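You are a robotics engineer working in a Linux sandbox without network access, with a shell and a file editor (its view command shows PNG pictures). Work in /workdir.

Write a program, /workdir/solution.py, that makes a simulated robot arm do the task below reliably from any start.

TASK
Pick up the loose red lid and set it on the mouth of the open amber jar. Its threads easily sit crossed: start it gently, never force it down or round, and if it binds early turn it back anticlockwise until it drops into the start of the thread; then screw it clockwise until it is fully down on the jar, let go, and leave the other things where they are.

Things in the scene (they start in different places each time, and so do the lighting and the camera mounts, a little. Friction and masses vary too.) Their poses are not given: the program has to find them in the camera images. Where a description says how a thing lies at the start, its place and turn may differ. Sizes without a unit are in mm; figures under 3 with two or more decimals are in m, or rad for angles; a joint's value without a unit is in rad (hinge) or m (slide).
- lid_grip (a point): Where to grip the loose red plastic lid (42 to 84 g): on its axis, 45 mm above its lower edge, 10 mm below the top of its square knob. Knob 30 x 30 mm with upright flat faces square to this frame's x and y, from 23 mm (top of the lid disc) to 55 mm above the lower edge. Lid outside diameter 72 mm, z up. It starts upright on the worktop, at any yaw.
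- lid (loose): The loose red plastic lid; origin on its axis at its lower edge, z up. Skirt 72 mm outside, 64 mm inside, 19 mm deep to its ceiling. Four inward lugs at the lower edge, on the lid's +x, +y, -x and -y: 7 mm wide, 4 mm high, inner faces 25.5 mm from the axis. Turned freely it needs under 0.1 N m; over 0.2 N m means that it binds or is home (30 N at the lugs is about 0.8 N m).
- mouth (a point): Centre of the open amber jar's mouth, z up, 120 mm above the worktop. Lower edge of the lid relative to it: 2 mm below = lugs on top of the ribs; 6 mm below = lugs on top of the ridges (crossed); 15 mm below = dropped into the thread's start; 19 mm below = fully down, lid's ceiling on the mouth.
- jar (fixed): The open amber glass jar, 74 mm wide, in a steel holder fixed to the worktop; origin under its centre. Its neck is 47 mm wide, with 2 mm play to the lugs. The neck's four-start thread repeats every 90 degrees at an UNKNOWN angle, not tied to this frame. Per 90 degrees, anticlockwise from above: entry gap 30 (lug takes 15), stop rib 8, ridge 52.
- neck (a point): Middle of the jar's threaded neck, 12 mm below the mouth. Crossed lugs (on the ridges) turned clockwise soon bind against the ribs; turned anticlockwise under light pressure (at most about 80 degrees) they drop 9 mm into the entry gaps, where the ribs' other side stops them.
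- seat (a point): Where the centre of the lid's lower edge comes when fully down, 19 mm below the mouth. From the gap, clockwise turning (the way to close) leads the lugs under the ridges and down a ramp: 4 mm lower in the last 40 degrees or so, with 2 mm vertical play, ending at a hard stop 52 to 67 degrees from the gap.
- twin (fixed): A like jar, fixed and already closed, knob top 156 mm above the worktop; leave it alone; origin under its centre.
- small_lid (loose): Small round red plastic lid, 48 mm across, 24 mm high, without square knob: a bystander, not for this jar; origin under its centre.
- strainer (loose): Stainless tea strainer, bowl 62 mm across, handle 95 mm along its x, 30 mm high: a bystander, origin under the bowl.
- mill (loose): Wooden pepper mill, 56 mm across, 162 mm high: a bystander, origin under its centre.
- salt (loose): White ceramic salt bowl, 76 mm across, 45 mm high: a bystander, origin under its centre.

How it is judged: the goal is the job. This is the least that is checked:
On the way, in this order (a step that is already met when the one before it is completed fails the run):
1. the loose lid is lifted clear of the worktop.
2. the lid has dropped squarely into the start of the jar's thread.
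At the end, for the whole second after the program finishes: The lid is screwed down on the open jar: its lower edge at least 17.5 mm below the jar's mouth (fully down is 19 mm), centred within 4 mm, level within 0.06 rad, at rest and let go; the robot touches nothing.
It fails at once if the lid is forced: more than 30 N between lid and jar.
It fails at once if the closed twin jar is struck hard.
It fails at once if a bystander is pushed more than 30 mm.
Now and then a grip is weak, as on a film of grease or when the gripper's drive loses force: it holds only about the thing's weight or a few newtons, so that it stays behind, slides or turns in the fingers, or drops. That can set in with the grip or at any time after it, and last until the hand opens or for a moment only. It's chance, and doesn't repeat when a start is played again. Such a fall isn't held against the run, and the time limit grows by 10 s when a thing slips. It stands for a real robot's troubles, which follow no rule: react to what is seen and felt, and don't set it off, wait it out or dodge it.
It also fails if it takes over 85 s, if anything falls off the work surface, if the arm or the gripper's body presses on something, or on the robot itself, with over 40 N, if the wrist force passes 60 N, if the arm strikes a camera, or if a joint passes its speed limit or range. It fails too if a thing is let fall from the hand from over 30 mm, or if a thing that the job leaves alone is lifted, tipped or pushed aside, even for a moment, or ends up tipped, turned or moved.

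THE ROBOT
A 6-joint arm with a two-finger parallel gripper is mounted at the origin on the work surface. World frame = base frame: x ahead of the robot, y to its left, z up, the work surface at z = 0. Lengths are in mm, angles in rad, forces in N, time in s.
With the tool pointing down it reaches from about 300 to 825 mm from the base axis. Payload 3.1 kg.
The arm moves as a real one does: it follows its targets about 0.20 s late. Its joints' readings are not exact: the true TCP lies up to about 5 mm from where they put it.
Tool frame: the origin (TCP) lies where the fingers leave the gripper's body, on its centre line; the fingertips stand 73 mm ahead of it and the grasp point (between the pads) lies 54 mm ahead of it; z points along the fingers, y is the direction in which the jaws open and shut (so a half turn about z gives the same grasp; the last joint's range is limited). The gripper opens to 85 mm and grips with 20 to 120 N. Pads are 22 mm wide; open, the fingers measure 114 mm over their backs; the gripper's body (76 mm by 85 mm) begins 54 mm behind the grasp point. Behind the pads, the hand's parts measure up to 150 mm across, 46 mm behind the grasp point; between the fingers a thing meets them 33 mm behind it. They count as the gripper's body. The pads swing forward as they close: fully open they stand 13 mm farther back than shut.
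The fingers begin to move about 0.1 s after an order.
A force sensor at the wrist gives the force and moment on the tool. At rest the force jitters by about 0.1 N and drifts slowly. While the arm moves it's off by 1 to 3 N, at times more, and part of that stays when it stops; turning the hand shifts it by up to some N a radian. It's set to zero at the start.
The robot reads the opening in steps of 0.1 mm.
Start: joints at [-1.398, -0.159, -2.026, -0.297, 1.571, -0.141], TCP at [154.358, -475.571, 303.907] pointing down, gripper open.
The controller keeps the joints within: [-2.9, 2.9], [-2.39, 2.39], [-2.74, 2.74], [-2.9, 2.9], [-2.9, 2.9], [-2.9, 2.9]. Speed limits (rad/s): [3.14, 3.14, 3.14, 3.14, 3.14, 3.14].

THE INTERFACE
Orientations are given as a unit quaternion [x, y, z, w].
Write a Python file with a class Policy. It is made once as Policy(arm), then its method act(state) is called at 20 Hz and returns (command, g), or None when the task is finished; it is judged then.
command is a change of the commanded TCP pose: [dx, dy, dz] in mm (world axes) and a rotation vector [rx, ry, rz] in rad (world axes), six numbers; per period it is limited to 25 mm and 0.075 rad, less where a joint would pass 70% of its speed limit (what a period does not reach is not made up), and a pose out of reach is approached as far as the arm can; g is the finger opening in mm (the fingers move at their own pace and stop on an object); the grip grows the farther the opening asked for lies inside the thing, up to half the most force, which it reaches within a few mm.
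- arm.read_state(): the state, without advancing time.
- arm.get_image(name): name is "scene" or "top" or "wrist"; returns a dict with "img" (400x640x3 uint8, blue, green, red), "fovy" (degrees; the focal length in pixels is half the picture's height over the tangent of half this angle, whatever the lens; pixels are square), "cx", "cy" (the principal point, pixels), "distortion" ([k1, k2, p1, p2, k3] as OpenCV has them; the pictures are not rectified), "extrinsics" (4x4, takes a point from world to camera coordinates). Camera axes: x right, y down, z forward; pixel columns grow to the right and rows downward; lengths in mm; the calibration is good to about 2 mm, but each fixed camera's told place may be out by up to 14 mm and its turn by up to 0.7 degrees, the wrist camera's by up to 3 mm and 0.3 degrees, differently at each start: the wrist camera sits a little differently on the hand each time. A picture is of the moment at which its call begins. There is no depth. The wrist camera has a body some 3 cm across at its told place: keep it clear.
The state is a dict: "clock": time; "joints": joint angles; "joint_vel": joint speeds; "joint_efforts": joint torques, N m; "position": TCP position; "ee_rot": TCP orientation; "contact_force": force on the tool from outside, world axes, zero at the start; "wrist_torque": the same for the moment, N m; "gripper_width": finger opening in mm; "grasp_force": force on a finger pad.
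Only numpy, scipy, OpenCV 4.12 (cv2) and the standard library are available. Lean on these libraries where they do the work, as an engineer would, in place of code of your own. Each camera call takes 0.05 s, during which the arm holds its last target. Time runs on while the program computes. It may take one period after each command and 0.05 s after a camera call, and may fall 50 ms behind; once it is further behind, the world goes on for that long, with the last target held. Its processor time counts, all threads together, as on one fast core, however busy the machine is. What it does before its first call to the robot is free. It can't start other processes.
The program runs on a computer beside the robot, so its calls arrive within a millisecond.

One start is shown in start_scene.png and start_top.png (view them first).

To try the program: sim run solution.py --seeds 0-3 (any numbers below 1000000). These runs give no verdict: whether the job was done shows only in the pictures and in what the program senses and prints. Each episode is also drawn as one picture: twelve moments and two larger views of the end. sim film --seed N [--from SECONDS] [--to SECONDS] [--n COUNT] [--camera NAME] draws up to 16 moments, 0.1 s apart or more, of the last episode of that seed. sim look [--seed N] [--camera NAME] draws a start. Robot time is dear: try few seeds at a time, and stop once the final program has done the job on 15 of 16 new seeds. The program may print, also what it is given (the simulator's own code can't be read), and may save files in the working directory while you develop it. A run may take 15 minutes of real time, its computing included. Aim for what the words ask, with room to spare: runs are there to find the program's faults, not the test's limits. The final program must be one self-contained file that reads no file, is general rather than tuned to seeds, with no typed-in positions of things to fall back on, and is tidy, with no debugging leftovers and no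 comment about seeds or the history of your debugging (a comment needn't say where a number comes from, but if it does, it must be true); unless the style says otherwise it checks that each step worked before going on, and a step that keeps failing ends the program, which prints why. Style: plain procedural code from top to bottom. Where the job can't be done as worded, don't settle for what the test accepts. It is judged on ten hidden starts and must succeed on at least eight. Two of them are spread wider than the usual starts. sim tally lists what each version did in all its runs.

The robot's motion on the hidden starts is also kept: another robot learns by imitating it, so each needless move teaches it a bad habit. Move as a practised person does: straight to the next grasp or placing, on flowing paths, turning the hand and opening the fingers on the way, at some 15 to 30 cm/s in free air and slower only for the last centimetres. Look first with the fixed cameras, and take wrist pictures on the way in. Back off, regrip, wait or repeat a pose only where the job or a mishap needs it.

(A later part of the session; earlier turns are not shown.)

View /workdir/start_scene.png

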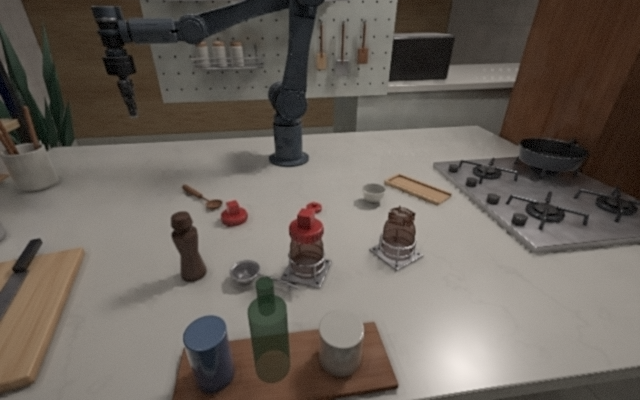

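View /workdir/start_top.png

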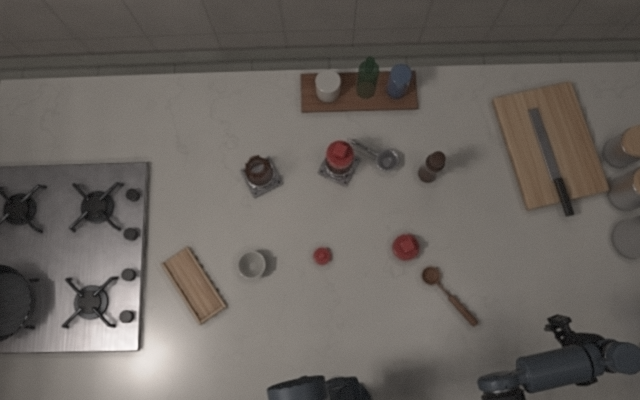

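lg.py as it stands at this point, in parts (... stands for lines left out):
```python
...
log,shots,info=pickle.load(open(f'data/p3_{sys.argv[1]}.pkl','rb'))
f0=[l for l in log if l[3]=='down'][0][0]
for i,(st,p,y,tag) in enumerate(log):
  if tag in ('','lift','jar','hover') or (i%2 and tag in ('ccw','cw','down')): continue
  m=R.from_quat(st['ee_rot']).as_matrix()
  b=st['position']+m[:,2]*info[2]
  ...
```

```bash
cd /workdir; python3 - <<'E'
s=open('p3.py').read()
a=s.index("        s.tag='hover'");b=s.index("        s.pic();bot.grip=50")
s=s[:a]+'''        s.tag='hover'
        yield from go(bot,np.r_[j,zg+140],yaw,wait=6)
        for g in (24,26,27,28,28.5,29):
            bot.grip=g
            yield from go(bot,np.r_[j,zg+140],yaw,wait=6)
            print(g,bot.state['gripper_width'],bot.state['grasp_force'])
            if bot.state['grasp_force']<22: break
        s.pic();f0=bot.state['contact_force'];t0=bot.state['wrist_torque'][2];s.tag='down'
        def sink():
            while (bot.state['contact_force']-f0)[2]<2 and bot.pos[2]>zg+95: yield send(bot,np.array([0,0,-.6]),0)
            yield send(bot,np.array([0,0,2.]),0)
            for i in range(6): yield send(bot,np.zeros(3),0)
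        yield from sink()
        while bot.state['position'][2]>zg+109:
            s.tag='ccw'
            for i in range(100):
                f=bot.state['contact_force']-f0
                if abs(bot.state['wrist_torque'][2]-t0)>.2 or np.linalg.norm(f)>18 or (f[2]<1 and i>5): break
                yield send(bot,np.array([0,0,np.clip((f[2]-4)*.05,-.4,.4)]),.022)
            s.tag='sink'
            yield send(bot,np.zeros(3),-.06)
            yield from sink()
            if bot.state['clock']>30: return
        s.pic();s.tag='cw'
        for i in range(150):
            f=bot.state['contact_force']-f0
            if bot.state['wrist_torque'][2]-t0>.2 or np.linalg.norm(f)>22: break
            if i==30: s.tag='creep'
            yield send(bot,np.array([0,0,np.clip((f[2]-4)*.05,-.4,.4)]),-.026 if i<30 else -.007)
        s.tag='end'
        for i in range(10): yield send(bot,np.zeros(3),.05*(i<1))
'''+s[b:]
s=s.replace("for o in ([0,-20],[-20,0],[0,20],[0,0]):","for o in ([25,25],[0,0]):")
s=s.replace("sh=snap(s.arm,'wrist');","sh=snap(s.arm,'wrist');sh['pose'][:3,3]-=Rotation.from_quat(st['ee_rot']).apply(s.cal);sh['extrinsics']=np.linalg.inv(sh['pose']);")
s=s.replace("s.tag=''","s.tag='';s.cal=np.zeros(3)")
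s=s.replace(";s.pic()\n        top.up",""";sh=s.pic();st=sh['st']
        R=Rotation.from_quat(st['ee_rot']);w=st['gripper_width']/2
        P=np.array([[x,sg*w,60] for sg in (-1,1) for x in np.linspace(-4,4,8)]+[[9.5,w+y,60] for y in np.linspace(3,4.5,8)])
        N=np.array([[0,-1,0]]*8+[[0,1,0]]*8+[[-1,0,0]]*8)
        g=np.log(cv2.GaussianBlur(sh['img'][...,1],(0,0),.8).astype(np.float32)+40)
        s.cal,q=fit_edges(sh,g,lambda x:(R.apply(P+x)+st['position'],R.apply(N)),np.zeros(3),[10,10,1],(12,3),.1);print(s.cal,q)
        top.up""")
open('p3.py','w').write(s)
E
python3 mk.py p3.py probe.py; sim run probe.py --seeds 1-2; sed -i "s/('','lift','jar','hover')/('','lift','jar','hover','grasp')/" lg.py; python3 lg.py 1 | tail -n +10 | head -150
```

```bash
cd /workdir; python3 lg.py 2 | tail -n +10 | head -150
```

```text
seed 1: ran (25.32 s, 0.07 s of it while the program computed)
  peaks (forces smoothed over 0.04 s; joint_speed as a share of its limit): {'wrist_N': 6.95, 'joint_speed': 0.37}
  printed:
    [-0.84190331 -2.60045916 -0.21295335] 1.0
    [595.33124988  81.66131055] 0.8225658535957336
    [593.33124988  79.66131055] 0.8263623714447021
    [593.2719875   80.23007911  21.58657403] 0.9861111111111112
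    24 28.859999999999996 62.577552795410156
    26 28.859999999999996 62.5778603553772
    27 28.859999999999996 62.57783889770508
    28 28.859999999999996 62.57773160934448
    28.5 28.859999999999996 62.57768154144287
    29 29.119999999999997 43.8008987903595
seed 2: ran (25.85 s)
  peaks (forces smoothed over 0.04 s; joint_speed as a share of its limit): {'wrist_N': 12.41, 'joint_speed': 0.26}
  printed:
    [-2.2978632  -0.18899296  0.36091662] 1.0
    [542.53487962 292.11491793] 0.8957343101501465
    [540.53487962 290.11491793] 0.9379338622093201
    [540.02087322 289.31750457  21.58575837] 1.0
    24 28.859999999999996 62.54368185997009
    26 28.859999999999996 62.543874979019165
    27 28.859999999999996 62.543989419937134
    28 28.859999999999996 62.5436532497406
    28.5 28.859999999999996 62.543824911117554
    29 29.119999999999997 43.8493949174881
seed 1 drawn, picture: /workdir/pics/film_23_1.png
seed 2 drawn, picture: /workdir/pics/film_23_2.png
2 run
12.17 down cmd -8.00 d -11.18 [ 0.28 -0.16] yaw 34.4 34.4 [-0.16  0.15 -0.08] [-0.01  0.01  0.01] 29.1 44
12.27 down cmd -6.80 d -9.83 [ 0.17 -0.15] yaw 34.4 34.4 [-0.15  0.18 -0.06] [-0.01  0.00  0.00] 29.1 44
12.37 down cmd -5.60 d -8.56 [ 0.11 -0.17] yaw 34.4 34.4 [-0.23 -0.11  0.02] [-0.00  0.00  0.01] 29.1 44
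12.47 down cmd -4.40 d -7.32 [ 0.07 -0.18] yaw 34.4 34.4 [-0.25  0.10  0.34] [-0.01 -0.01  0.01] 29.1 44
12.57 down cmd -3.20 d -6.09 [ 0.05 -0.18] yaw 34.4 34.4 [-0.09  0.05  0.32] [-0.01  0.00  0.00] 29.1 44
12.67 down cmd -2.00 d -4.87 [ 0.03 -0.17] yaw 34.4 34.4 [-0.15  0.07  0.43] [-0.01  0.00  0.01] 29.1 44
12.77 down cmd -0.80 d -3.66 [ 0.02 -0.17] yaw 34.4 34.4 [-0.43 -0.15  0.37] [0.00 0.00 0.01] 29.1 44
12.87 down cmd 0.40 d -2.45 [ 0.02 -0.17] yaw 34.4 34.4 [-0.02  0.02  0.02] [-0.02  0.00  0.01] 29.1 44
12.97 down cmd 1.60 d -1.25 [ 0.02 -0.17] yaw 34.4 34.4 [-0.10  0.11  0.26] [-0.00  0.00  0.01] 29.1 44
13.07 down cmd 2.80 d -0.04 [ 0.01 -0.17] yaw 34.4 34.4 [-0.14  0.01  0.18] [-0.01 -0.01  0.01] 29.1 44
13.17 down cmd 4.00 d 1.15 [ 0.02 -0.17] yaw 34.4 34.4 [-0.23  0.21  0.36] [-0.01  0.00 -0.00] 29.1 44
13.27 down cmd 5.20 d 2.34 [ 0.02 -0.17] yaw 34.4 34.4 [0.06 0.31 0.11] [ 0.01 -0.01  0.01] 29.1 44
13.37 down cmd 3.80 d 2.72 [ 0.57 -0.17] yaw 34.4 34.4 [-0.70  0.14  3.95] [-0.07  0.18 -0.00] 29.1 44
13.47 down cmd 3.80 d 2.78 [ 1.07 -0.17] yaw 34.4 34.4 [-1.33  0.03  6.69] [-0.07  0.32  0.01] 29.1 45
13.57 down cmd 3.80 d 2.77 [ 1.08 -0.17] yaw 34.4 34.4 [-1.29  0.04  6.45] [-0.07  0.31  0.00] 29.1 45
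13.67 down cmd 3.80 d 2.77 [ 1.07 -0.17] yaw 34.4 34.4 [-1.24  0.06  6.45] [-0.06  0.32 -0.00] 29.1 45
13.77 ccw cmd 3.56 d 2.78 [ 1.07 -0.17] yaw 36.9 34.4 [-1.28  0.08  6.38] [-0.07  0.32  0.01] 29.1 45
13.87 ccw cmd 3.36 d 2.76 [ 1.11 -0.18] yaw 39.4 34.7 [-0.15  0.18  5.79] [-0.03  0.10 -0.02] 29.1 45
13.97 ccw cmd 3.22 d 2.82 [ 1.07 -0.32] yaw 41.9 36.3 [-0.58  0.40  5.09] [-0.07  0.03 -0.01] 29.1 44
14.07 ccw cmd 3.17 d 2.89 [ 1.04 -0.63] yaw 44.5 38.4 [-0.59 -0.13  4.49] [-0.06 -0.06 -0.00] 29.1 44
14.17 ccw cmd 3.17 d 3.03 [ 0.95 -0.79] yaw 47.0 40.8 [-0.35  0.21  4.15] [-0.05 -0.05 -0.00] 29.1 44
14.27 sink cmd 3.26 d 3.60 [ 0.61 -0.95] yaw 44.8 43.2 [-0.91  0.12 -0.01] [-0.01  0.00  0.00] 29.1 44
14.32 sink cmd 3.86 d 3.48 [ 0.68 -0.94] yaw 44.8 44.5 [-0.96  0.55  0.08] [-0.01  0.01  0.01] 29.1 44
14.37 sink cmd 4.46 d 3.38 [ 0.73 -0.93] yaw 44.8 45.1 [-1.00  0.45  0.38] [0.01 0.00 0.02] 29.1 44
14.42 sink cmd 5.06 d 3.62 [ 0.60 -0.96] yaw 44.8 45.3 [-1.14  0.44 -0.49] [-0.01  0.02  0.00] 29.1 44
14.47 sink cmd 5.66 d 3.36 [ 0.74 -0.75] yaw 44.8 45.3 [-0.97  0.67  0.14] [-0.01  0.00  0.02] 29.1 44
14.52 sink cmd 6.26 d 3.52 [ 0.64 -0.56] yaw 44.8 45.3 [-1.12  0.68 -0.13] [0.00 0.01 0.01] 29.1 44
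14.57 sink cmd 6.86 d 3.79 [ 0.45 -0.55] yaw 44.8 45.1 [-1.15  0.39  0.16] [-0.03  0.02  0.01] 29.1 44
14.62 sink cmd 7.46 d 4.60 [ 0.05 -0.30] yaw 44.8 45.0 [-0.47  0.70  0.05] [ 0.05 -0.08  0.01] 29.1 44
14.67 sink cmd 8.06 d 5.51 [-0.41  0.34] yaw 44.8 45.0 [-0.50  0.58  0.14] [ 0.04 -0.03  0.01] 29.1 44
14.72 sink cmd 8.66 d 6.41 [-0.81  0.78] yaw 44.8 44.9 [-0.61  0.59 -0.20] [ 0.03 -0.10  0.01] 29.1 44
14.77 sink cmd 9.26 d 6.53 [-0.46  0.80] yaw 44.8 44.9 [-0.79  0.53  0.90] [0.01 0.01 0.01] 29.1 44
14.82 sink cmd 7.26 d 6.61 [-0.04  0.79] yaw 44.8 44.9 [-1.48  0.40  3.45] [-0.05  0.13 -0.00] 29.1 44
14.87 sink cmd 7.26 d 6.65 [0.38 0.77] yaw 44.8 44.8 [-1.77  0.58  5.45] [-0.07  0.23  0.02] 29.1 44
14.92 sink cmd 7.26 d 6.67 [0.59 0.73] yaw 44.8 44.8 [-1.59  0.75  5.95] [-0.08  0.24  0.03] 29.1 45
14.97 sink cmd 7.26 d 6.66 [0.61 0.72] yaw 44.8 44.8 [-1.52  0.69  5.74] [-0.07  0.20  0.02] 29.1 45
15.02 sink cmd 7.26 d 6.67 [0.61 0.72] yaw 44.8 44.8 [-1.46  0.57  5.73] [-0.07  0.19  0.01] 29.1 44
15.07 sink cmd 7.26 d 6.66 [0.61 0.72] yaw 44.8 44.8 [-1.43  0.71  5.71] [-0.07  0.20  0.01] 29.1 44
15.12 sink cmd 7.26 d 6.67 [0.60 0.72] yaw 44.8 44.8 [-1.53  0.73  5.67] [-0.07  0.18  0.02] 29.1 44
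15.17 ccw cmd 7.18 d 6.67 [0.60 0.72] yaw 46.1 44.8 [-1.47  0.71  5.67] [-0.06  0.18  0.01] 29.1 44
15.27 ccw cmd 7.01 d 6.66 [0.61 0.72] yaw 48.6 44.8 [-1.46  0.72  5.70] [-0.06  0.17  0.03] 29.1 44
15.37 ccw cmd 6.88 d 6.66 [0.62 0.61] yaw 51.1 45.9 [-0.76  0.20  5.55] [-0.06  0.11 -0.01] 29.1 44
15.47 ccw cmd 6.72 d 6.68 [0.61 0.57] yaw 53.6 47.8 [-1.25  0.36  5.39] [-0.06  0.12 -0.01] 29.1 44
15.57 ccw cmd 6.58 d 6.66 [0.62 0.58] yaw 56.1 50.0 [-1.45  0.70  5.30] [-0.05  0.11 -0.01] 29.1 44
15.67 ccw cmd 6.45 d 6.67 [0.62 0.59] yaw 58.7 52.5 [-1.70  0.89  5.13] [-0.02  0.13 -0.01] 29.1 44
15.77 ccw cmd 6.35 d 6.66 [0.62 0.61] yaw 61.2 54.9 [-1.57  1.27  4.84] [-0.01  0.12 -0.01] 29.1 44
15.87 ccw cmd 6.22 d 6.65 [0.63 0.61] yaw 63.7 57.5 [-2.07  0.68  5.51] [-0.00  0.11 -0.01] 29.1 44
15.97 ccw cmd 6.07 d 6.66 [0.62 0.61] yaw 66.2 60.0 [-2.10  0.77  5.80] [ 0.00  0.13 -0.02] 29.1 44
16.07 ccw cmd 5.93 d 6.66 [0.62 0.61] yaw 68.8 62.5 [-2.49  0.75  5.06] [ 0.01  0.13 -0.02] 29.1 45
16.17 ccw cmd 5.79 d 6.67 [0.62 0.62] yaw 71.3 65.0 [-2.59  1.53  5.69] [ 0.02  0.13 -0.01] 29.1 45
16.27 ccw cmd 5.65 d 6.66 [0.62 0.62] yaw 73.8 67.5 [-2.57  1.55  5.39] [ 0.01  0.15 -0.01] 29.1 45
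16.37 ccw cmd 5.49 d 6.66 [0.62 0.61] yaw 76.3 70.1 [-2.96  1.03  5.48] [ 0.03  0.15 -0.03] 29.1 45
16.47 ccw cmd 5.37 d 6.66 [0.62 0.61] yaw 78.8 72.6 [-3.11  1.10  5.10] [ 0.03  0.15 -0.01] 29.1 45
16.57 ccw cmd 5.23 d 6.67 [0.62 0.61] yaw 81.4 75.1 [-3.50  1.02  5.33] [ 0.02  0.17 -0.02] 29.1 45
16.67 ccw cmd 5.07 d 6.67 [0.61 0.60] yaw 83.9 77.6 [-3.45  0.68  5.55] [ 0.02  0.17 -0.01] 29.1 45
16.77 ccw cmd 4.86 d 6.69 [0.51 0.57] yaw 86.4 80.1 [-3.44  0.70  6.35] [-0.01  0.12 -0.03] 29.1 45
16.87 ccw cmd 4.63 d 6.71 [0.45 0.58] yaw 88.9 82.7 [-3.52  0.81  6.42] [ 0.01  0.08 -0.02] 29.1 45
16.97 ccw cmd 4.29 d 6.75 [0.37 0.57] yaw 91.4 85.2 [-3.97  0.28  7.70] [-0.01  0.04 -0.04] 29.1 45
17.07 ccw cmd 3.97 d 6.81 [0.27 0.56] yaw 94.0 87.7 [-4.28  0.56  7.08] [ 0.01 -0.07 -0.04] 29.1 45
17.17 ccw cmd 3.65 d 6.92 [0.11 0.54] yaw 96.5 90.2 [-3.80  0.62  7.22] [ 0.00 -0.16 -0.02] 29.1 45
17.27 ccw cmd 3.43 d 7.22 [-0.20  0.37] yaw 99.0 92.7 [-4.06  0.08  5.86] [-0.06 -0.24 -0.02] 29.1 45
17.37 sink cmd 3.36 d 7.91 [-0.84  0.09] yaw 96.8 95.3 [-4.24  0.13  0.60] [ 0.04 -0.01 -0.02] 29.1 44
17.42 sink cmd 3.96 d 9.33 [-1.90  0.81] yaw 96.8 96.5 [-4.78  0.51 -1.76] [ 0.02  0.01 -0.01] 29.1 44
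17.47 sink cmd 4.56 d 8.45 [-1.46  0.82] yaw 96.8 97.2 [-3.96  0.28  0.97] [-0.02 -0.02  0.00] 29.1 44
17.52 sink cmd 5.16 d 8.91 [-1.75  0.68] yaw 96.8 97.3 [-4.02  0.42  0.19] [-0.02 -0.02 -0.02] 29.1 44
17.57 sink cmd 5.76 d 9.20 [-2.07  0.77] yaw 96.8 97.3 [-4.25  0.92 -0.62] [ 0.09 -0.10 -0.01] 29.1 44
17.62 sink cmd 6.36 d 8.76 [-1.87  0.62] yaw 96.8 97.3 [-4.14  0.75  0.41] [ 0.05 -0.09 -0.01] 29.1 44
17.67 sink cmd 6.96 d 8.91 [-1.97  0.66] yaw 96.8 97.2 [-4.03  0.98 -0.18] [ 0.12 -0.14 -0.01] 29.1 44
17.72 sink cmd 7.56 d 8.82 [-1.94  0.63] yaw 96.8 97.1 [-3.89  1.10 -0.09] [ 0.13 -0.12 -0.01] 29.1 44
17.77 sink cmd 8.16 d 8.82 [-1.95  0.64] yaw 96.8 97.0 [-4.07  1.00  0.06] [ 0.12 -0.15 -0.01] 29.1 44
17.82 sink cmd 8.76 d 8.82 [-1.96  0.68] yaw 96.8 97.0 [-3.99  0.96 -0.03] [ 0.09 -0.15 -0.02] 29.1 44
17.87 sink cmd 9.36 d 8.73 [-1.76  0.62] yaw 96.8 97.0 [-4.44  0.66 -0.18] [ 0.00  0.02 -0.01] 29.1 44
17.92 sink cmd 9.96 d 8.16 [-1.09  0.47] yaw 96.8 96.9 [-4.48  0.41 -0.13] [-0.01  0.03 -0.01] 29.1 44
17.97 sink cmd 10.56 d 7.61 [-0.43  0.56] yaw 96.8 96.9 [-4.57  0.62 -0.04] [ 0.00  0.02 -0.01] 29.1 44
18.02 sink cmd 11.16 d 7.28 [0.06 0.51] yaw 96.8 96.9 [-4.85  0.41 -0.26] [-0.01  0.04 -0.01] 29.1 44
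18.07 sink cmd 11.76 d 6.76 [0.66 0.55] yaw 96.8 96.9 [-4.56  0.64  0.08] [-0.01  0.03 -0.01] 29.1 44
18.12 sink cmd 12.36 d 6.34 [1.20 0.56] yaw 96.8 96.9 [-4.55  0.33 -0.02] [-0.00  0.04 -0.01] 29.1 44
18.17 sink cmd 12.96 d 6.07 [1.57 0.69] yaw 96.8 96.9 [-5.46  0.86 -0.23] [ 0.10  0.17 -0.00] 29.1 44
18.22 sink cmd 13.56 d 5.94 [1.93 0.98] yaw 96.8 96.9 [-6.21  0.33  1.11] [-0.01  0.41 -0.01] 29.1 44
18.27 sink cmd 14.16 d 6.94 [1.76 1.22] yaw 96.8 96.9 [-4.49  0.74  0.19] [ 0.03  0.04 -0.01] 29.1 44
18.32 sink cmd 14.76 d 8.34 [1.39 1.12] yaw 96.8 96.9 [-4.47  0.79 -0.20] [ 0.01  0.04 -0.01] 29.1 44
18.37 sink cmd 15.36 d 9.74 [1.06 0.79] yaw 96.8 96.9 [-4.51  0.26 -0.15] [-0.00  0.03 -0.01] 29.1 44
18.42 sink cmd 15.96 d 10.99 [0.82 0.54] yaw 96.8 96.9 [-4.67  0.24 -0.03] [-0.01  0.03 -0.00] 29.1 44
18.47 sink cmd 16.56 d 12.11 [0.63 0.38] yaw 96.8 96.9 [-4.72  0.37  0.18] [-0.01  0.04 -0.00] 29.1 44
18.52 sink cmd 17.16 d 13.12 [0.48 0.24] yaw 96.8 96.9 [-4.80  0.53  0.20] [ 0.01  0.04 -0.01] 29.1 44
18.57 sink cmd 17.76 d 14.04 [0.37 0.15] yaw 96.8 96.8 [-4.97  0.34  0.16] [ 0.01  0.04 -0.02] 29.1 44
18.62 sink cmd 18.36 d 14.87 [0.28 0.13] yaw 96.8 96.8 [-4.59  0.76  0.03] [ 0.05  0.04 -0.02] 29.1 44
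18.67 sink cmd 16.36 d 15.60 [0.26 0.07] yaw 96.8 96.8 [-5.46 -0.27  3.54] [-0.01  0.23 -0.00] 29.1 44
18.72 sink cmd 16.36 d 15.60 [0.66 0.14] yaw 96.8 96.8 [-6.26  0.24  5.34] [0.06 0.48 0.01] 29.1 45
18.77 sink cmd 16.36 d 15.59 [0.85 0.30] yaw 96.8 96.9 [-5.85  0.66  4.93] [ 0.05  0.40 -0.00] 29.1 44
18.82 sink cmd 16.36 d 15.58 [0.86 0.30] yaw 96.8 96.9 [-5.68  0.48  4.63] [0.05 0.32 0.01] 29.1 44
18.87 sink cmd 16.36 d 15.58 [0.85 0.31] yaw 96.8 96.9 [-5.56  0.39  4.66] [ 0.04  0.32 -0.01] 29.1 44
18.92 sink cmd 16.36 d 15.58 [0.86 0.29] yaw 96.8 96.9 [-5.68  0.46  4.68] [ 0.06  0.35 -0.01] 29.1 44
18.97 sink cmd 16.36 d 15.58 [0.85 0.30] yaw 96.8 96.9 [-5.63  0.46  4.63] [0.05 0.33 0.01] 29.1 44
19.12 cw cmd 16.30 d 15.58 [0.86 0.30] yaw 93.9 96.9 [-5.69  0.47  4.58] [0.03 0.33 0.00] 29.1 44
19.22 cw cmd 16.24 d 15.58 [0.87 0.34] yaw 90.9 96.1 [-5.13  0.62  4.58] [0.08 0.24 0.01] 29.1 44
19.32 cw cmd 16.21 d 15.58 [0.86 0.35] yaw 87.9 94.3 [-4.86  0.57  4.43] [0.08 0.24 0.03] 29.1 44
19.42 cw cmd 16.17 d 15.58 [0.87 0.34] yaw 84.9 91.8 [-4.73  0.82  4.47] [0.07 0.22 0.01] 29.1 44
19.52 cw cmd 16.12 d 15.58 [0.86 0.27] yaw 81.9 89.0 [-4.49  1.02  4.32] [0.04 0.18 0.01] 29.1 44
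19.62 cw cmd 16.08 d 15.58 [0.87 0.17] yaw 79.0 86.1 [-4.89  1.26  4.63] [0.12 0.27 0.02] 29.1 44
19.72 cw cmd 16.03 d 15.59 [0.88 0.11] yaw 76.0 83.1 [-4.42  0.94  4.48] [0.08 0.22 0.02] 29.1 44
19.82 cw cmd 16.02 d 15.60 [0.88 0.00] yaw 73.0 80.1 [-3.32  0.63  4.13] [0.03 0.16 0.01] 29.1 44
19.92 cw cmd 16.03 d 15.62 [ 0.89 -0.16] yaw 70.0 77.1 [-3.35  0.45  3.96] [-0.05  0.12  0.01] 29.1 44
20.02 cw cmd 16.10 d 15.70 [ 0.85 -0.22] yaw 67.0 74.2 [-3.23  0.66  2.98] [-0.05  0.10  0.02] 29.1 44
20.12 cw cmd 16.24 d 15.82 [ 0.77 -0.25] yaw 64.1 71.2 [-3.17  0.93  2.18] [-0.05  0.08  0.01] 29.1 44
20.22 cw cmd 16.49 d 16.17 [ 0.47 -0.18] yaw 61.1 68.2 [-2.86  1.50  1.61] [0.03 0.06 0.01] 29.1 44
20.32 cw cmd 16.81 d 16.49 [ 0.20 -0.14] yaw 58.1 65.2 [-2.34  1.03  0.56] [0.04 0.01 0.01] 29.1 44
20.42 cw cmd 17.18 d 16.79 [-0.01 -0.08] yaw 55.1 62.2 [-1.84  1.69  0.06] [ 0.13 -0.01  0.00] 29.1 44
20.52 cw cmd 17.51 d 17.32 [-0.21  0.01] yaw 52.1 59.3 [-1.46  1.97  1.04] [ 0.24 -0.05  0.01] 29.1 44
20.57 creep cmd 17.68 d 17.53 [-0.28  0.04] yaw 51.7 57.8 [-1.18  1.82  0.78] [ 0.30 -0.12  0.03] 29.1 44
20.62 creep cmd 17.86 d 17.74 [-0.34  0.06] yaw 51.3 56.3 [-0.71  1.87  0.37] [ 0.33 -0.26  0.03] 29.1 44
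20.67 creep cmd 18.02 d 17.89 [-0.37  0.08] yaw 50.9 55.0 [0.12 2.33 0.77] [ 0.38 -0.41  0.03] 29.1 44
20.72 creep cmd 18.17 d 18.04 [-0.39  0.11] yaw 50.5 53.8 [0.96 2.30 1.01] [ 0.40 -0.51  0.03] 29.1 44
20.77 creep cmd 18.32 d 18.15 [-0.41  0.09] yaw 50.1 52.9 [1.14 2.33 0.95] [ 0.40 -0.56  0.03] 29.1 44
20.82 creep cmd 18.47 d 18.26 [-0.43  0.13] yaw 49.7 52.2 [1.48 2.40 1.06] [ 0.43 -0.63  0.04] 29.1 44
20.87 creep cmd 18.61 d 18.38 [-0.46  0.13] yaw 49.3 51.6 [1.67 2.31 1.14] [ 0.46 -0.67  0.03] 29.1 44
20.92 creep cmd 18.76 d 18.47 [-0.48  0.14] yaw 48.9 51.1 [1.75 2.41 1.10] [ 0.48 -0.71  0.03] 29.1 44
20.97 creep cmd 18.87 d 18.55 [-0.40  0.09] yaw 48.5 50.6 [1.16 2.28 1.62] [ 0.41 -0.50  0.02] 29.1 44
21.02 creep cmd 18.97 d 18.64 [-0.35  0.06] yaw 48.1 50.1 [0.92 2.05 2.01] [ 0.35 -0.41  0.02] 29.1 44
21.07 creep cmd 19.06 d 18.71 [-0.29  0.05] yaw 47.7 49.7 [0.50 1.84 2.28] [ 0.34 -0.33  0.02] 29.1 44
21.12 creep cmd 19.14 d 18.77 [-0.24  0.02] yaw 47.3 49.3 [0.40 1.85 2.32] [ 0.30 -0.29  0.03] 29.1 44
21.17 creep cmd 19.23 d 18.84 [-0.20  0.00] yaw 46.9 48.9 [0.21 1.63 2.36] [ 0.26 -0.24  0.02] 29.1 44
21.22 creep cmd 19.29 d 18.91 [-0.16 -0.01] yaw 46.5 48.4 [-0.06  1.44  2.67] [ 0.25 -0.19  0.02] 29.1 44
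21.27 creep cmd 19.36 d 18.99 [-0.13 -0.02] yaw 46.1 48.0 [0.00 1.55 2.74] [ 0.22 -0.16  0.01] 29.1 44
21.32 creep cmd 19.40 d 19.05 [-0.10 -0.04] yaw 45.7 47.6 [-0.40  1.19  3.09] [ 0.20 -0.11  0.01] 29.1 44
21.37 creep cmd 19.44 d 19.11 [-0.07 -0.07] yaw 45.3 47.2 [-0.30  1.07  3.29] [ 0.19 -0.07  0.01] 29.1 44
21.42 creep cmd 19.46 d 19.17 [-0.05 -0.07] yaw 44.9 46.8 [-0.37  1.17  3.55] [ 0.18 -0.05  0.01] 29.1 44
21.47 creep cmd 19.48 d 19.22 [-0.03 -0.08] yaw 44.5 46.4 [-0.48  0.96  3.50] [ 0.17 -0.03  0.01] 29.1 44
21.52 creep cmd 19.51 d 19.28 [-0.02 -0.09] yaw 44.1 46.0 [-0.63  1.10  3.42] [ 0.15 -0.02  0.01] 29.1 44
21.57 creep cmd 19.53 d 19.34 [-0.03 -0.09] yaw 43.7 45.6 [-0.56  0.76  3.57] [ 0.15 -0.02  0.00] 29.1 44
21.62 creep cmd 19.56 d 19.39 [-0.02 -0.10] yaw 43.3 45.2 [-0.60  0.84  3.49] [ 0.14 -0.02 -0.00] 29.1 44
21.67 creep cmd 19.58 d 19.44 [-0.02 -0.09] yaw 42.9 44.8 [-0.42  0.92  3.62] [ 0.15 -0.02  0.01] 29.1 44
21.72 creep cmd 19.59 d 19.49 [-0.03 -0.10] yaw 42.5 44.4 [-0.40  0.82  3.70] [ 0.15 -0.03  0.00] 29.1 44
21.77 creep cmd 19.62 d 19.53 [-0.03 -0.09] yaw 42.1 44.0 [-0.27  0.86  3.43] [ 0.15 -0.04  0.02] 29.1 44
21.82 creep cmd 19.65 d 19.56 [-0.02 -0.09] yaw 41.7 43.6 [0.02 1.04 3.44] [ 0.14 -0.09  0.03] 29.1 44
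21.87 creep cmd 19.69 d 19.54 [ 0.03 -0.07] yaw 41.3 43.2 [0.34 0.91 3.19] [ 0.17 -0.22  0.06] 29.1 44
21.92 creep cmd 19.76 d 19.53 [ 0.09 -0.02] yaw 40.9 42.8 [0.90 1.34 2.71] [ 0.22 -0.36  0.07] 29.1 44
21.97 creep cmd 19.84 d 19.53 [0.13 0.00] yaw 40.5 42.6 [1.36 1.47 2.26] [ 0.26 -0.46  0.10] 29.1 44
22.02 creep cmd 19.95 d 19.51 [0.21 0.06] yaw 40.1 42.2 [2.37 1.84 1.87] [ 0.32 -0.68  0.12] 29.1 44
22.07 creep cmd 20.07 d 19.48 [0.29 0.11] yaw 39.7 41.8 [3.82 2.09 1.68] [ 0.39 -0.86  0.14] 29.1 44
22.12 creep cmd 20.20 d 19.47 [0.38 0.16] yaw 39.3 41.3 [4.45 2.62 1.28] [ 0.48 -1.06  0.18] 29.1 44
22.17 creep cmd 20.34 d 19.44 [0.47 0.21] yaw 38.9 40.9 [5.21 2.86 1.17] [ 0.54 -1.23  0.19] 29.1 44
22.22 end cmd 20.34 d 19.42 [0.58 0.27] yaw 41.8 40.5 [5.79 2.99 1.16] [ 0.61 -1.34  0.22] 29.1 44
22.27 end cmd 20.34 d 19.39 [0.70 0.31] yaw 41.8 40.2 [6.38 3.21 1.04] [ 0.67 -1.44  0.21] 29.1 44
22.32 end cmd 20.34 d 19.41 [0.75 0.33] yaw 41.8 40.1 [5.47 3.17 1.62] [ 0.68 -1.31  0.21] 29.1 44
22.37 end cmd 20.34 d 19.43 [0.76 0.34] yaw 41.8 40.3 [4.36 3.34 2.28] [ 0.66 -1.10  0.16] 29.1 44
22.42 end cmd 20.34 d 19.46 [0.73 0.30] yaw 41.8 40.6 [3.24 3.01 2.79] [ 0.60 -0.81  0.13] 29.1 44
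22.47 end cmd 20.34 d 19.48 [0.69 0.27] yaw 41.8 41.0 [2.30 2.82 3.40] [ 0.54 -0.62  0.11] 29.1 44
22.52 end cmd 20.34 d 19.51 [0.66 0.23] yaw 41.8 41.2 [2.30 2.66 4.48] [ 0.50 -0.60  0.09] 29.1 44
22.57 end cmd 20.34 d 19.52 [0.61 0.22] yaw 41.8 41.4 [2.26 2.79 5.13] [ 0.46 -0.55  0.09] 29.1 44
```

```text
12.50 down cmd -8.60 d -11.84 [0.25 0.16] yaw 34.4 34.4 [ 0.07 -0.28 -0.01] [-0.01 -0.01  0.00] 29.1 44
12.60 down cmd -7.40 d -10.47 [0.13 0.12] yaw 34.4 34.4 [-0.19 -0.11 -0.05] [-0.02  0.01 -0.01] 29.1 44
12.70 down cmd -6.20 d -9.19 [0.07 0.11] yaw 34.4 34.4 [-0.01 -0.17  0.40] [-0.02  0.00 -0.00] 29.1 44
12.80 down cmd -5.00 d -7.94 [0.02 0.09] yaw 34.4 34.4 [0.01 0.37 0.19] [-0.01  0.01  0.00] 29.1 44
12.90 down cmd -3.80 d -6.71 [0.01 0.08] yaw 34.4 34.4 [-0.19  0.27  0.08] [-0.01 -0.00  0.01] 29.1 44
13.00 down cmd -2.60 d -5.47 [-0.02  0.07] yaw 34.4 34.4 [-0.03  0.05  0.06] [0.01 0.00 0.01] 29.1 44
13.10 down cmd -1.40 d -4.26 [-0.02  0.07] yaw 34.4 34.4 [0.12 0.22 0.16] [0.00 0.00 0.00] 29.1 44
13.20 down cmd -0.20 d -3.06 [-0.02  0.06] yaw 34.4 34.4 [-0.00  0.02  0.04] [-0.02  0.01  0.01] 29.1 44
13.30 down cmd 1.00 d -1.85 [-0.03  0.06] yaw 34.4 34.4 [-0.19  0.37  0.23] [-0.01  0.01 -0.01] 29.1 44
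13.40 down cmd 2.20 d -0.64 [-0.03  0.07] yaw 34.4 34.4 [-0.00  0.02  0.15] [0.01 0.00 0.01] 29.1 44
13.50 down cmd 3.40 d 0.55 [-0.03  0.07] yaw 34.4 34.4 [-0.01  0.10  0.15] [-0.01 -0.00  0.01] 29.1 44
13.60 down cmd 4.60 d 1.75 [-0.03  0.06] yaw 34.4 34.4 [-0.22 -0.09  0.08] [ 0.00  0.01 -0.00] 29.1 44
13.70 down cmd 5.80 d 2.94 [-0.02  0.06] yaw 34.4 34.4 [ 0.00 -0.04  0.03] [-0.00  0.01 -0.00] 29.1 44
13.80 down cmd 7.00 d 4.15 [-0.03  0.07] yaw 34.4 34.4 [-0.03 -0.02  0.10] [-0.01  0.01  0.00] 29.1 44
13.90 down cmd 5.60 d 4.58 [0.44 0.26] yaw 34.4 34.4 [-0.39 -0.06  3.00] [-0.01  0.05 -0.00] 29.1 44
14.00 down cmd 5.60 d 5.91 [0.13 0.75] yaw 34.4 34.4 [ 2.95  2.20 -0.57] [ 0.49 -0.70 -0.01] 29.1 44
14.10 down cmd 5.60 d 5.87 [0.06 0.91] yaw 34.4 34.4 [ 2.61  1.86 -0.01] [ 0.39 -0.58  0.00] 29.1 44
14.20 down cmd 5.60 d 5.86 [0.06 0.92] yaw 34.4 34.4 [ 2.51  1.90 -0.08] [ 0.40 -0.58  0.00] 29.1 44
14.30 ccw cmd 6.00 d 5.86 [0.07 0.91] yaw 36.9 34.4 [2.60 1.98 0.01] [ 0.40 -0.56  0.00] 29.1 44
14.40 ccw cmd 6.42 d 5.85 [0.13 0.81] yaw 39.4 34.8 [ 3.16  1.26 -0.30] [ 0.31 -0.70 -0.01] 29.1 44
14.50 ccw cmd 6.81 d 5.82 [0.20 0.71] yaw 41.9 36.4 [2.92 1.38 0.11] [ 0.31 -0.69 -0.01] 29.1 44
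14.55 sink cmd 6.81 d 5.83 [0.19 0.74] yaw 38.5 37.4 [ 2.62  1.75 -0.27] [ 0.34 -0.71 -0.03] 29.1 44
14.60 sink cmd 7.41 d 5.82 [0.21 0.72] yaw 38.5 38.5 [2.91 1.88 0.25] [ 0.36 -0.71 -0.03] 29.1 44
14.65 sink cmd 8.01 d 5.82 [0.17 0.77] yaw 38.5 39.1 [2.72 1.98 0.31] [ 0.39 -0.65 -0.01] 29.1 44
14.70 sink cmd 8.61 d 5.83 [0.15 0.80] yaw 38.5 39.2 [2.84 2.10 0.48] [ 0.42 -0.63 -0.01] 29.1 44
14.75 sink cmd 9.21 d 5.94 [0.04 0.78] yaw 38.5 39.2 [3.92 2.68 1.06] [ 0.61 -0.90 -0.01] 29.1 44
14.80 sink cmd 9.81 d 6.18 [-0.03  0.83] yaw 38.5 39.1 [3.43 2.95 1.36] [ 0.66 -0.85 -0.01] 29.1 44
14.85 sink cmd 7.81 d 6.61 [-0.06  1.09] yaw 38.5 39.0 [4.03 2.92 2.48] [ 0.53 -0.85  0.03] 29.1 44
14.90 sink cmd 7.81 d 6.73 [0.03 1.27] yaw 38.5 38.9 [1.73 1.21 6.46] [ 0.15 -0.34  0.02] 29.1 45
14.95 sink cmd 7.81 d 6.76 [0.10 1.33] yaw 38.5 38.8 [0.60 0.86 7.93] [ 0.08 -0.11  0.03] 29.1 45
15.00 sink cmd 7.81 d 6.75 [0.10 1.34] yaw 38.5 38.8 [0.86 0.97 7.67] [ 0.08 -0.15  0.05] 29.1 45
15.05 sink cmd 7.81 d 6.75 [0.10 1.34] yaw 38.5 38.8 [0.89 1.11 7.67] [ 0.13 -0.14  0.05] 29.1 45
15.10 sink cmd 7.81 d 6.75 [0.10 1.35] yaw 38.5 38.7 [0.74 1.20 7.68] [ 0.13 -0.15  0.05] 29.1 45
15.15 sink cmd 7.81 d 6.75 [0.09 1.35] yaw 38.5 38.7 [0.87 1.13 7.69] [ 0.10 -0.16  0.05] 29.1 45
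15.20 ccw cmd 7.63 d 6.74 [0.10 1.34] yaw 39.8 38.7 [0.90 1.16 7.59] [ 0.13 -0.15  0.03] 29.1 45
15.30 ccw cmd 7.27 d 6.76 [0.10 1.34] yaw 42.3 38.7 [0.92 1.13 7.61] [ 0.12 -0.17  0.05] 29.1 45
15.40 ccw cmd 6.90 d 6.75 [0.12 1.31] yaw 44.8 39.7 [1.12 0.96 7.78] [ 0.11 -0.20 -0.04] 29.1 45
15.50 ccw cmd 6.52 d 6.75 [0.11 1.32] yaw 47.3 41.6 [0.79 1.25 7.63] [ 0.14 -0.18 -0.03] 29.1 45
15.60 ccw cmd 6.15 d 6.76 [0.10 1.33] yaw 49.8 43.9 [0.63 0.89 7.75] [ 0.15 -0.15 -0.03] 29.1 45
15.70 ccw cmd 5.77 d 6.76 [0.09 1.36] yaw 52.4 46.3 [0.82 1.21 7.96] [ 0.17 -0.14 -0.03] 29.1 45
15.80 ccw cmd 5.37 d 6.75 [0.09 1.37] yaw 54.9 48.8 [0.68 1.52 8.10] [ 0.19 -0.11 -0.03] 29.1 45
15.90 ccw cmd 4.98 d 6.75 [0.02 1.36] yaw 57.4 51.3 [1.45 1.98 7.97] [ 0.28 -0.23 -0.04] 29.1 45
16.00 ccw cmd 4.49 d 6.78 [-0.17  1.48] yaw 59.9 53.8 [1.29 1.41 9.06] [ 0.33 -0.30 -0.04] 29.1 45
16.10 ccw cmd 3.87 d 6.81 [-0.46  1.67] yaw 62.5 56.4 [ 0.71  1.86 10.54] [ 0.25 -0.25 -0.04] 29.1 45
16.20 ccw cmd 3.13 d 6.82 [-0.68  1.77] yaw 65.0 58.7 [ 0.93  1.33 11.75] [ 0.29 -0.28 -0.06] 29.1 45
16.30 ccw cmd 2.35 d 6.82 [-1.00  1.83] yaw 67.5 61.2 [ 2.09  2.52 11.53] [ 0.45 -0.53 -0.04] 29.1 45
16.40 ccw cmd 1.72 d 6.80 [-1.58  2.02] yaw 70.0 63.8 [3.77 2.04 9.41] [ 0.39 -0.97 -0.05] 29.1 45
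16.50 ccw cmd 1.44 d 6.76 [-1.67  1.84] yaw 72.5 66.3 [7.11 3.45 5.80] [ 0.72 -1.72 -0.07] 29.1 44
16.60 ccw cmd 1.44 d 6.72 [-1.67  1.65] yaw 75.1 68.8 [8.81 4.70 3.63] [ 1.04 -2.19 -0.07] 29.1 44
16.70 ccw cmd 1.58 d 6.69 [-1.67  1.54] yaw 77.6 71.3 [9.55 5.54 2.39] [ 1.21 -2.45 -0.06] 29.1 44
16.80 ccw cmd 1.75 d 6.70 [-1.66  1.49] yaw 80.1 73.8 [9.59 5.42 2.03] [ 1.24 -2.49 -0.05] 29.1 44
16.90 ccw cmd 1.87 d 6.72 [-1.70  1.48] yaw 82.6 76.4 [9.02 4.98 3.30] [ 1.18 -2.37 -0.04] 29.1 44
17.00 ccw cmd 2.01 d 6.76 [-1.76  1.49] yaw 85.1 78.9 [8.21 4.50 2.50] [ 1.09 -2.11 -0.03] 29.1 44
17.10 ccw cmd 2.10 d 6.85 [-1.87  1.49] yaw 87.7 81.4 [6.29 4.80 3.11] [ 0.98 -1.73 -0.02] 29.1 44
17.20 ccw cmd 2.19 d 6.99 [-2.00  1.48] yaw 90.2 83.9 [3.99 3.37 3.12] [ 0.84 -1.35 -0.01] 29.1 44
17.30 ccw cmd 2.25 d 7.15 [-2.16  1.52] yaw 92.7 86.5 [3.06 2.82 3.31] [ 0.73 -1.09 -0.01] 29.1 44
17.35 sink cmd 2.25 d 7.45 [-2.32  1.57] yaw 89.3 87.7 [ 5.55  4.46 -0.50] [ 0.90 -1.60  0.00] 29.1 44
17.40 sink cmd 2.85 d 7.39 [-2.26  1.55] yaw 89.3 88.9 [ 6.45  4.18 -1.18] [ 0.96 -1.79 -0.12] 29.1 44
17.45 sink cmd 3.45 d 7.35 [-2.17  1.50] yaw 89.3 89.6 [ 7.74  4.64 -1.81] [ 1.07 -2.06 -0.17] 29.1 43
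17.50 sink cmd 4.05 d 7.33 [-2.16  1.49] yaw 89.3 89.7 [ 7.68  4.51 -1.60] [ 1.07 -2.04 -0.16] 29.1 43
17.55 sink cmd 4.65 d 7.33 [-2.16  1.48] yaw 89.3 89.7 [ 7.44  4.56 -1.48] [ 1.07 -2.01 -0.17] 29.1 43
17.60 sink cmd 5.25 d 7.34 [-2.17  1.49] yaw 89.3 89.7 [ 7.56  4.47 -1.47] [ 1.05 -2.03 -0.16] 29.1 43
17.65 sink cmd 5.85 d 7.34 [-2.19  1.49] yaw 89.3 89.6 [ 6.91  4.20 -1.07] [ 1.03 -1.86 -0.13] 29.1 43
17.70 sink cmd 6.45 d 7.35 [-2.20  1.50] yaw 89.3 89.5 [ 6.54  4.16 -1.08] [ 1.01 -1.81 -0.12] 29.1 44
17.75 sink cmd 7.05 d 7.36 [-2.21  1.50] yaw 89.3 89.4 [ 6.30  4.15 -1.05] [ 0.99 -1.78 -0.11] 29.1 44
17.80 sink cmd 7.65 d 7.35 [-2.15  1.55] yaw 89.3 89.4 [ 4.41  3.21 -0.84] [ 0.79 -1.32 -0.08] 29.1 44
17.85 sink cmd 8.25 d 7.32 [-2.05  1.59] yaw 89.3 89.4 [ 2.67  2.47 -0.78] [ 0.60 -0.93 -0.06] 29.1 44
17.90 sink cmd 8.85 d 7.21 [-1.90  1.61] yaw 89.3 89.4 [ 0.66  1.27 -0.38] [ 0.34 -0.51 -0.02] 29.1 44
17.95 sink cmd 9.45 d 7.44 [-1.78  1.61] yaw 89.3 89.4 [-0.01  0.65  0.56] [ 0.22 -0.35 -0.01] 29.1 44
18.00 sink cmd 10.05 d 7.99 [-1.75  1.60] yaw 89.3 89.4 [0.01 0.60 0.41] [ 0.22 -0.35 -0.01] 29.1 44
18.05 sink cmd 10.65 d 8.50 [-1.71  1.63] yaw 89.3 89.4 [-0.29  0.31  0.57] [ 0.16 -0.25 -0.00] 29.1 44
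18.10 sink cmd 11.25 d 9.07 [-1.67  1.63] yaw 89.3 89.4 [-0.71  0.58  0.24] [ 0.15 -0.18  0.02] 29.1 44
18.15 sink cmd 11.85 d 9.64 [-1.60  1.60] yaw 89.3 89.4 [-1.03  0.62  0.14] [ 0.21 -0.08  0.01] 29.1 44
18.20 sink cmd 12.45 d 10.19 [-1.56  1.62] yaw 89.3 89.4 [-1.19  0.14  0.36] [ 0.12 -0.06  0.02] 29.1 44
18.25 sink cmd 13.05 d 10.80 [-1.55  1.64] yaw 89.3 89.4 [-1.29  0.24  0.35] [ 0.08 -0.02  0.02] 29.1 44
18.30 sink cmd 13.65 d 11.33 [-1.45  1.63] yaw 89.3 89.4 [-1.50  0.43  0.37] [ 0.13 -0.01  0.03] 29.1 44
18.35 sink cmd 14.25 d 11.82 [-1.34  1.63] yaw 89.3 89.4 [-1.32  0.11  0.25] [0.10 0.01 0.01] 29.1 44
18.40 sink cmd 14.85 d 12.34 [-1.25  1.64] yaw 89.3 89.4 [-1.55  0.15  0.15] [0.10 0.01 0.02] 29.1 44
18.45 sink cmd 15.45 d 12.88 [-1.18  1.63] yaw 89.3 89.4 [-1.53  0.42  0.24] [0.12 0.02 0.02] 29.1 44
18.50 sink cmd 16.05 d 13.42 [-1.12  1.64] yaw 89.3 89.3 [-1.52  0.49  0.07] [0.10 0.01 0.01] 29.1 44
18.55 sink cmd 16.65 d 13.98 [-1.05  1.60] yaw 89.3 89.3 [-1.85  0.99 -0.10] [0.21 0.05 0.02] 29.1 44
18.60 sink cmd 17.25 d 14.43 [-0.84  1.52] yaw 89.3 89.3 [-1.88  1.85  0.30] [ 0.49  0.09 -0.00] 29.1 44
18.65 sink cmd 17.85 d 14.87 [-0.68  1.50] yaw 89.3 89.3 [-1.96  2.35  0.70] [ 0.59  0.13 -0.01] 29.1 44
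18.70 sink cmd 18.45 d 15.39 [-0.57  1.46] yaw 89.3 89.3 [-1.98  2.77  0.97] [ 0.75  0.12 -0.03] 29.1 44
18.75 sink cmd 16.45 d 15.66 [-0.38  1.49] yaw 89.3 89.3 [-3.26  2.95  3.08] [ 0.69  0.50 -0.06] 29.1 44
18.80 sink cmd 16.45 d 15.67 [-0.02  1.54] yaw 89.3 89.3 [-4.09  3.01  5.98] [ 0.67  0.74 -0.06] 29.1 44
18.85 sink cmd 16.45 d 15.68 [0.17 1.53] yaw 89.3 89.3 [-4.38  3.28  6.58] [ 0.74  0.82 -0.06] 29.1 45
18.90 sink cmd 16.45 d 15.69 [0.18 1.51] yaw 89.3 89.3 [-4.46  3.66  6.37] [ 0.81  0.80 -0.08] 29.1 45
18.95 sink cmd 16.45 d 15.67 [0.19 1.51] yaw 89.3 89.3 [-4.39  3.80  6.31] [ 0.82  0.77 -0.08] 29.1 45
19.00 sink cmd 16.45 d 15.68 [0.19 1.51] yaw 89.3 89.3 [-4.49  3.74  6.30] [ 0.83  0.77 -0.07] 29.1 45
19.05 sink cmd 16.45 d 15.68 [0.19 1.51] yaw 89.3 89.3 [-4.47  3.78  6.32] [ 0.84  0.79 -0.08] 29.1 45
19.10 cw cmd 16.34 d 15.68 [0.19 1.50] yaw 87.8 89.3 [-4.50  3.76  6.34] [ 0.83  0.78 -0.06] 29.1 45
19.25 cw cmd 16.10 d 15.67 [0.19 1.51] yaw 84.8 89.3 [-4.49  3.80  6.33] [ 0.83  0.79 -0.08] 29.1 45
19.35 cw cmd 15.96 d 15.63 [0.34 1.37] yaw 81.8 88.0 [-2.18  3.41  5.16] [0.82 0.24 0.06] 29.1 44
19.45 cw cmd 15.85 d 15.64 [0.32 1.37] yaw 78.8 85.8 [-2.31  3.69  5.07] [0.80 0.28 0.07] 29.1 44
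19.55 cw cmd 15.74 d 15.66 [0.32 1.35] yaw 75.9 83.1 [-2.28  3.52  5.21] [0.77 0.33 0.07] 29.1 44
19.65 cw cmd 15.60 d 15.65 [0.31 1.36] yaw 72.9 80.3 [-2.33  3.22  5.42] [0.75 0.39 0.08] 29.1 45
19.75 cw cmd 15.44 d 15.66 [0.31 1.34] yaw 69.9 77.3 [-2.76  3.49  5.62] [0.72 0.38 0.08] 29.1 45
19.85 cw cmd 15.30 d 15.66 [0.33 1.31] yaw 66.9 74.4 [-2.55  2.96  5.26] [0.69 0.32 0.07] 29.1 44
19.95 cw cmd 15.21 d 15.67 [0.36 1.26] yaw 63.9 71.4 [-1.42  3.41  4.67] [0.68 0.21 0.07] 29.1 44
20.05 cw cmd 15.11 d 15.67 [0.45 1.13] yaw 61.0 68.4 [-1.35  4.07  4.93] [0.86 0.12 0.05] 29.1 44
20.15 cw cmd 15.11 d 15.68 [0.53 0.99] yaw 58.0 65.4 [-0.12  4.12  3.84] [ 0.87 -0.06  0.05] 29.1 44
20.25 cw cmd 15.16 d 15.74 [0.60 0.83] yaw 55.0 62.4 [0.57 4.19 3.29] [ 0.90 -0.19  0.06] 29.1 44
20.35 cw cmd 15.29 d 15.82 [0.58 0.76] yaw 52.0 59.4 [0.75 3.89 2.35] [ 0.94 -0.26  0.04] 29.1 44
20.45 cw cmd 15.55 d 16.00 [0.51 0.70] yaw 49.0 56.4 [1.14 4.57 1.08] [ 1.00 -0.40  0.04] 29.1 44
20.55 cw cmd 15.95 d 16.08 [0.47 0.67] yaw 46.1 53.5 [ 1.44  4.66 -0.14] [ 0.99 -0.47  0.05] 29.1 44
20.65 creep cmd 16.34 d 16.05 [0.50 0.63] yaw 44.2 50.5 [1.63 5.00 0.16] [ 0.94 -0.48  0.03] 29.1 44
20.70 creep cmd 16.55 d 16.04 [0.53 0.60] yaw 43.8 49.0 [ 2.07  4.85 -0.03] [ 0.91 -0.50  0.04] 29.1 44
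20.75 creep cmd 16.72 d 16.04 [0.54 0.57] yaw 43.4 47.6 [1.86 4.47 0.51] [ 0.87 -0.50  0.03] 29.1 44
20.80 creep cmd 16.90 d 16.04 [0.53 0.58] yaw 43.0 46.5 [1.67 4.15 0.40] [ 0.86 -0.48  0.03] 29.1 44
20.85 creep cmd 17.08 d 16.04 [0.54 0.57] yaw 42.6 45.6 [1.63 3.83 0.35] [ 0.84 -0.46  0.03] 29.1 44
20.90 creep cmd 17.26 d 16.05 [0.52 0.57] yaw 42.2 44.9 [1.36 3.53 0.48] [ 0.81 -0.45  0.03] 29.1 44
20.95 creep cmd 17.44 d 16.05 [0.53 0.56] yaw 41.8 44.2 [1.71 3.74 0.41] [ 0.83 -0.44  0.02] 29.1 44
21.00 creep cmd 17.62 d 16.06 [0.52 0.56] yaw 41.4 43.6 [1.68 3.96 0.42] [ 0.84 -0.43  0.03] 29.1 44
21.05 creep cmd 17.77 d 16.09 [0.52 0.56] yaw 41.0 43.1 [1.35 4.00 0.88] [ 0.79 -0.38  0.04] 29.1 44
21.10 creep cmd 17.89 d 16.29 [0.52 0.51] yaw 40.6 42.6 [1.96 4.05 1.68] [ 0.83 -0.47  0.02] 29.1 44
21.15 creep cmd 18.03 d 16.61 [0.35 0.54] yaw 40.2 42.2 [3.08 4.66 1.25] [ 1.04 -0.84  0.01] 29.1 44
21.20 creep cmd 18.16 d 16.83 [0.24 0.58] yaw 39.8 41.8 [3.32 5.57 1.31] [ 1.20 -0.91  0.03] 29.1 44
21.25 creep cmd 18.30 d 16.99 [0.18 0.60] yaw 39.4 41.4 [3.67 6.08 1.19] [ 1.28 -0.95  0.03] 29.1 44
21.30 creep cmd 18.45 d 17.13 [0.17 0.63] yaw 39.0 41.0 [3.56 6.25 1.03] [ 1.27 -0.89  0.04] 29.1 44
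21.35 creep cmd 18.59 d 17.32 [0.17 0.60] yaw 38.6 40.6 [3.63 5.94 1.14] [ 1.29 -0.88  0.03] 29.1 44
21.40 creep cmd 18.75 d 17.46 [0.17 0.60] yaw 38.2 40.2 [3.64 5.69 0.89] [ 1.25 -0.89  0.02] 29.1 44
21.45 creep cmd 18.89 d 17.61 [0.17 0.60] yaw 37.8 39.8 [3.53 5.67 1.12] [ 1.25 -0.89  0.03] 29.1 44
21.50 creep cmd 19.04 d 17.75 [0.18 0.59] yaw 37.4 39.3 [3.92 5.75 1.07] [ 1.26 -0.89  0.02] 29.1 44
21.55 creep cmd 19.19 d 17.91 [0.18 0.58] yaw 37.0 38.9 [3.79 5.68 1.01] [ 1.25 -0.89  0.02] 29.1 44
21.60 creep cmd 19.33 d 18.06 [0.16 0.59] yaw 36.6 38.5 [3.51 5.55 1.13] [ 1.23 -0.89  0.02] 29.1 44
21.65 creep cmd 19.47 d 18.21 [0.17 0.57] yaw 36.2 38.1 [3.50 5.52 1.25] [ 1.21 -0.91  0.01] 29.1 44
21.70 creep cmd 19.60 d 18.36 [0.18 0.56] yaw 35.8 37.7 [3.61 5.34 1.50] [ 1.20 -0.89  0.03] 29.1 44
21.75 creep cmd 19.72 d 18.49 [0.18 0.56] yaw 35.4 37.3 [3.50 5.23 1.46] [ 1.18 -0.87  0.02] 29.1 44
21.80 creep cmd 19.85 d 18.60 [0.20 0.56] yaw 35.0 36.9 [3.51 5.06 1.45] [ 1.15 -0.81  0.02] 29.1 44
21.85 creep cmd 19.96 d 18.70 [0.21 0.54] yaw 34.5 36.5 [3.48 4.67 1.83] [ 1.12 -0.78  0.03] 29.1 44
21.90 creep cmd 20.04 d 18.78 [0.24 0.52] yaw 34.1 36.1 [3.29 4.45 2.39] [ 1.06 -0.73  0.03] 29.1 44
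21.95 creep cmd 20.12 d 18.88 [0.26 0.51] yaw 33.7 35.7 [3.16 4.29 2.42] [ 1.03 -0.69  0.02] 29.1 44
22.00 creep cmd 20.19 d 18.95 [0.28 0.49] yaw 33.3 35.3 [3.20 4.18 2.62] [ 0.99 -0.66  0.01] 29.1 44
22.05 creep cmd 20.24 d 19.03 [0.30 0.47] yaw 32.9 34.9 [3.07 3.95 2.96] [ 0.95 -0.62  0.02] 29.1 44
22.10 creep cmd 20.28 d 19.09 [0.33 0.46] yaw 32.5 34.5 [2.89 3.88 3.13] [ 0.91 -0.62  0.02] 29.1 44
22.15 creep cmd 20.29 d 19.15 [0.35 0.44] yaw 32.1 34.1 [2.72 3.85 3.77] [ 0.87 -0.61  0.01] 29.1 44
22.20 creep cmd 20.30 d 19.25 [0.38 0.37] yaw 31.7 33.7 [2.56 4.38 3.84] [ 0.99 -0.55  0.01] 29.1 44
22.25 creep cmd 20.30 d 19.31 [0.45 0.30] yaw 31.3 33.3 [2.63 4.09 3.99] [ 1.00 -0.56  0.02] 29.1 44
22.30 creep cmd 20.29 d 19.37 [0.47 0.24] yaw 30.9 32.9 [2.83 4.35 4.32] [ 0.99 -0.56  0.02] 29.1 44
22.35 creep cmd 20.27 d 19.43 [0.48 0.20] yaw 30.5 32.5 [2.95 4.36 4.26] [ 0.98 -0.58  0.01] 29.1 44
22.40 creep cmd 20.25 d 19.49 [0.48 0.16] yaw 30.1 32.0 [3.02 4.09 4.42] [ 0.99 -0.62  0.00] 29.1 44
22.45 creep cmd 20.25 d 19.50 [0.51 0.13] yaw 29.7 31.6 [2.99 4.16 4.07] [ 0.96 -0.64  0.02] 29.1 44
22.50 creep cmd 20.26 d 19.52 [0.52 0.09] yaw 29.3 31.2 [3.18 4.10 3.84] [ 0.93 -0.67  0.02] 29.1 44
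22.55 creep cmd 20.27 d 19.53 [0.55 0.04] yaw 28.9 30.8 [3.51 4.11 3.81] [ 0.90 -0.71  0.03] 29.1 44
22.60 creep cmd 20.28 d 19.52 [ 0.59 -0.01] yaw 28.5 30.4 [3.65 3.68 3.73] [ 0.86 -0.75  0.04] 29.1 44
22.65 creep cmd 20.29 d 19.52 [ 0.61 -0.05] yaw 28.1 30.1 [3.71 4.05 3.83] [ 0.87 -0.78  0.06] 29.1 44
22.70 creep cmd 20.29 d 19.52 [ 0.62 -0.06] yaw 27.7 30.0 [3.86 4.07 3.98] [ 0.85 -0.81  0.09] 29.1 44
22.75 end cmd 20.29 d 19.51 [ 0.64 -0.07] yaw 30.6 29.7 [3.91 4.06 3.78] [ 0.88 -0.85  0.20] 29.1 44
22.80 end cmd 20.29 d 19.51 [ 0.64 -0.03] yaw 30.6 29.3 [4.45 4.30 3.58] [ 0.93 -0.98  0.29] 29.1 44
```

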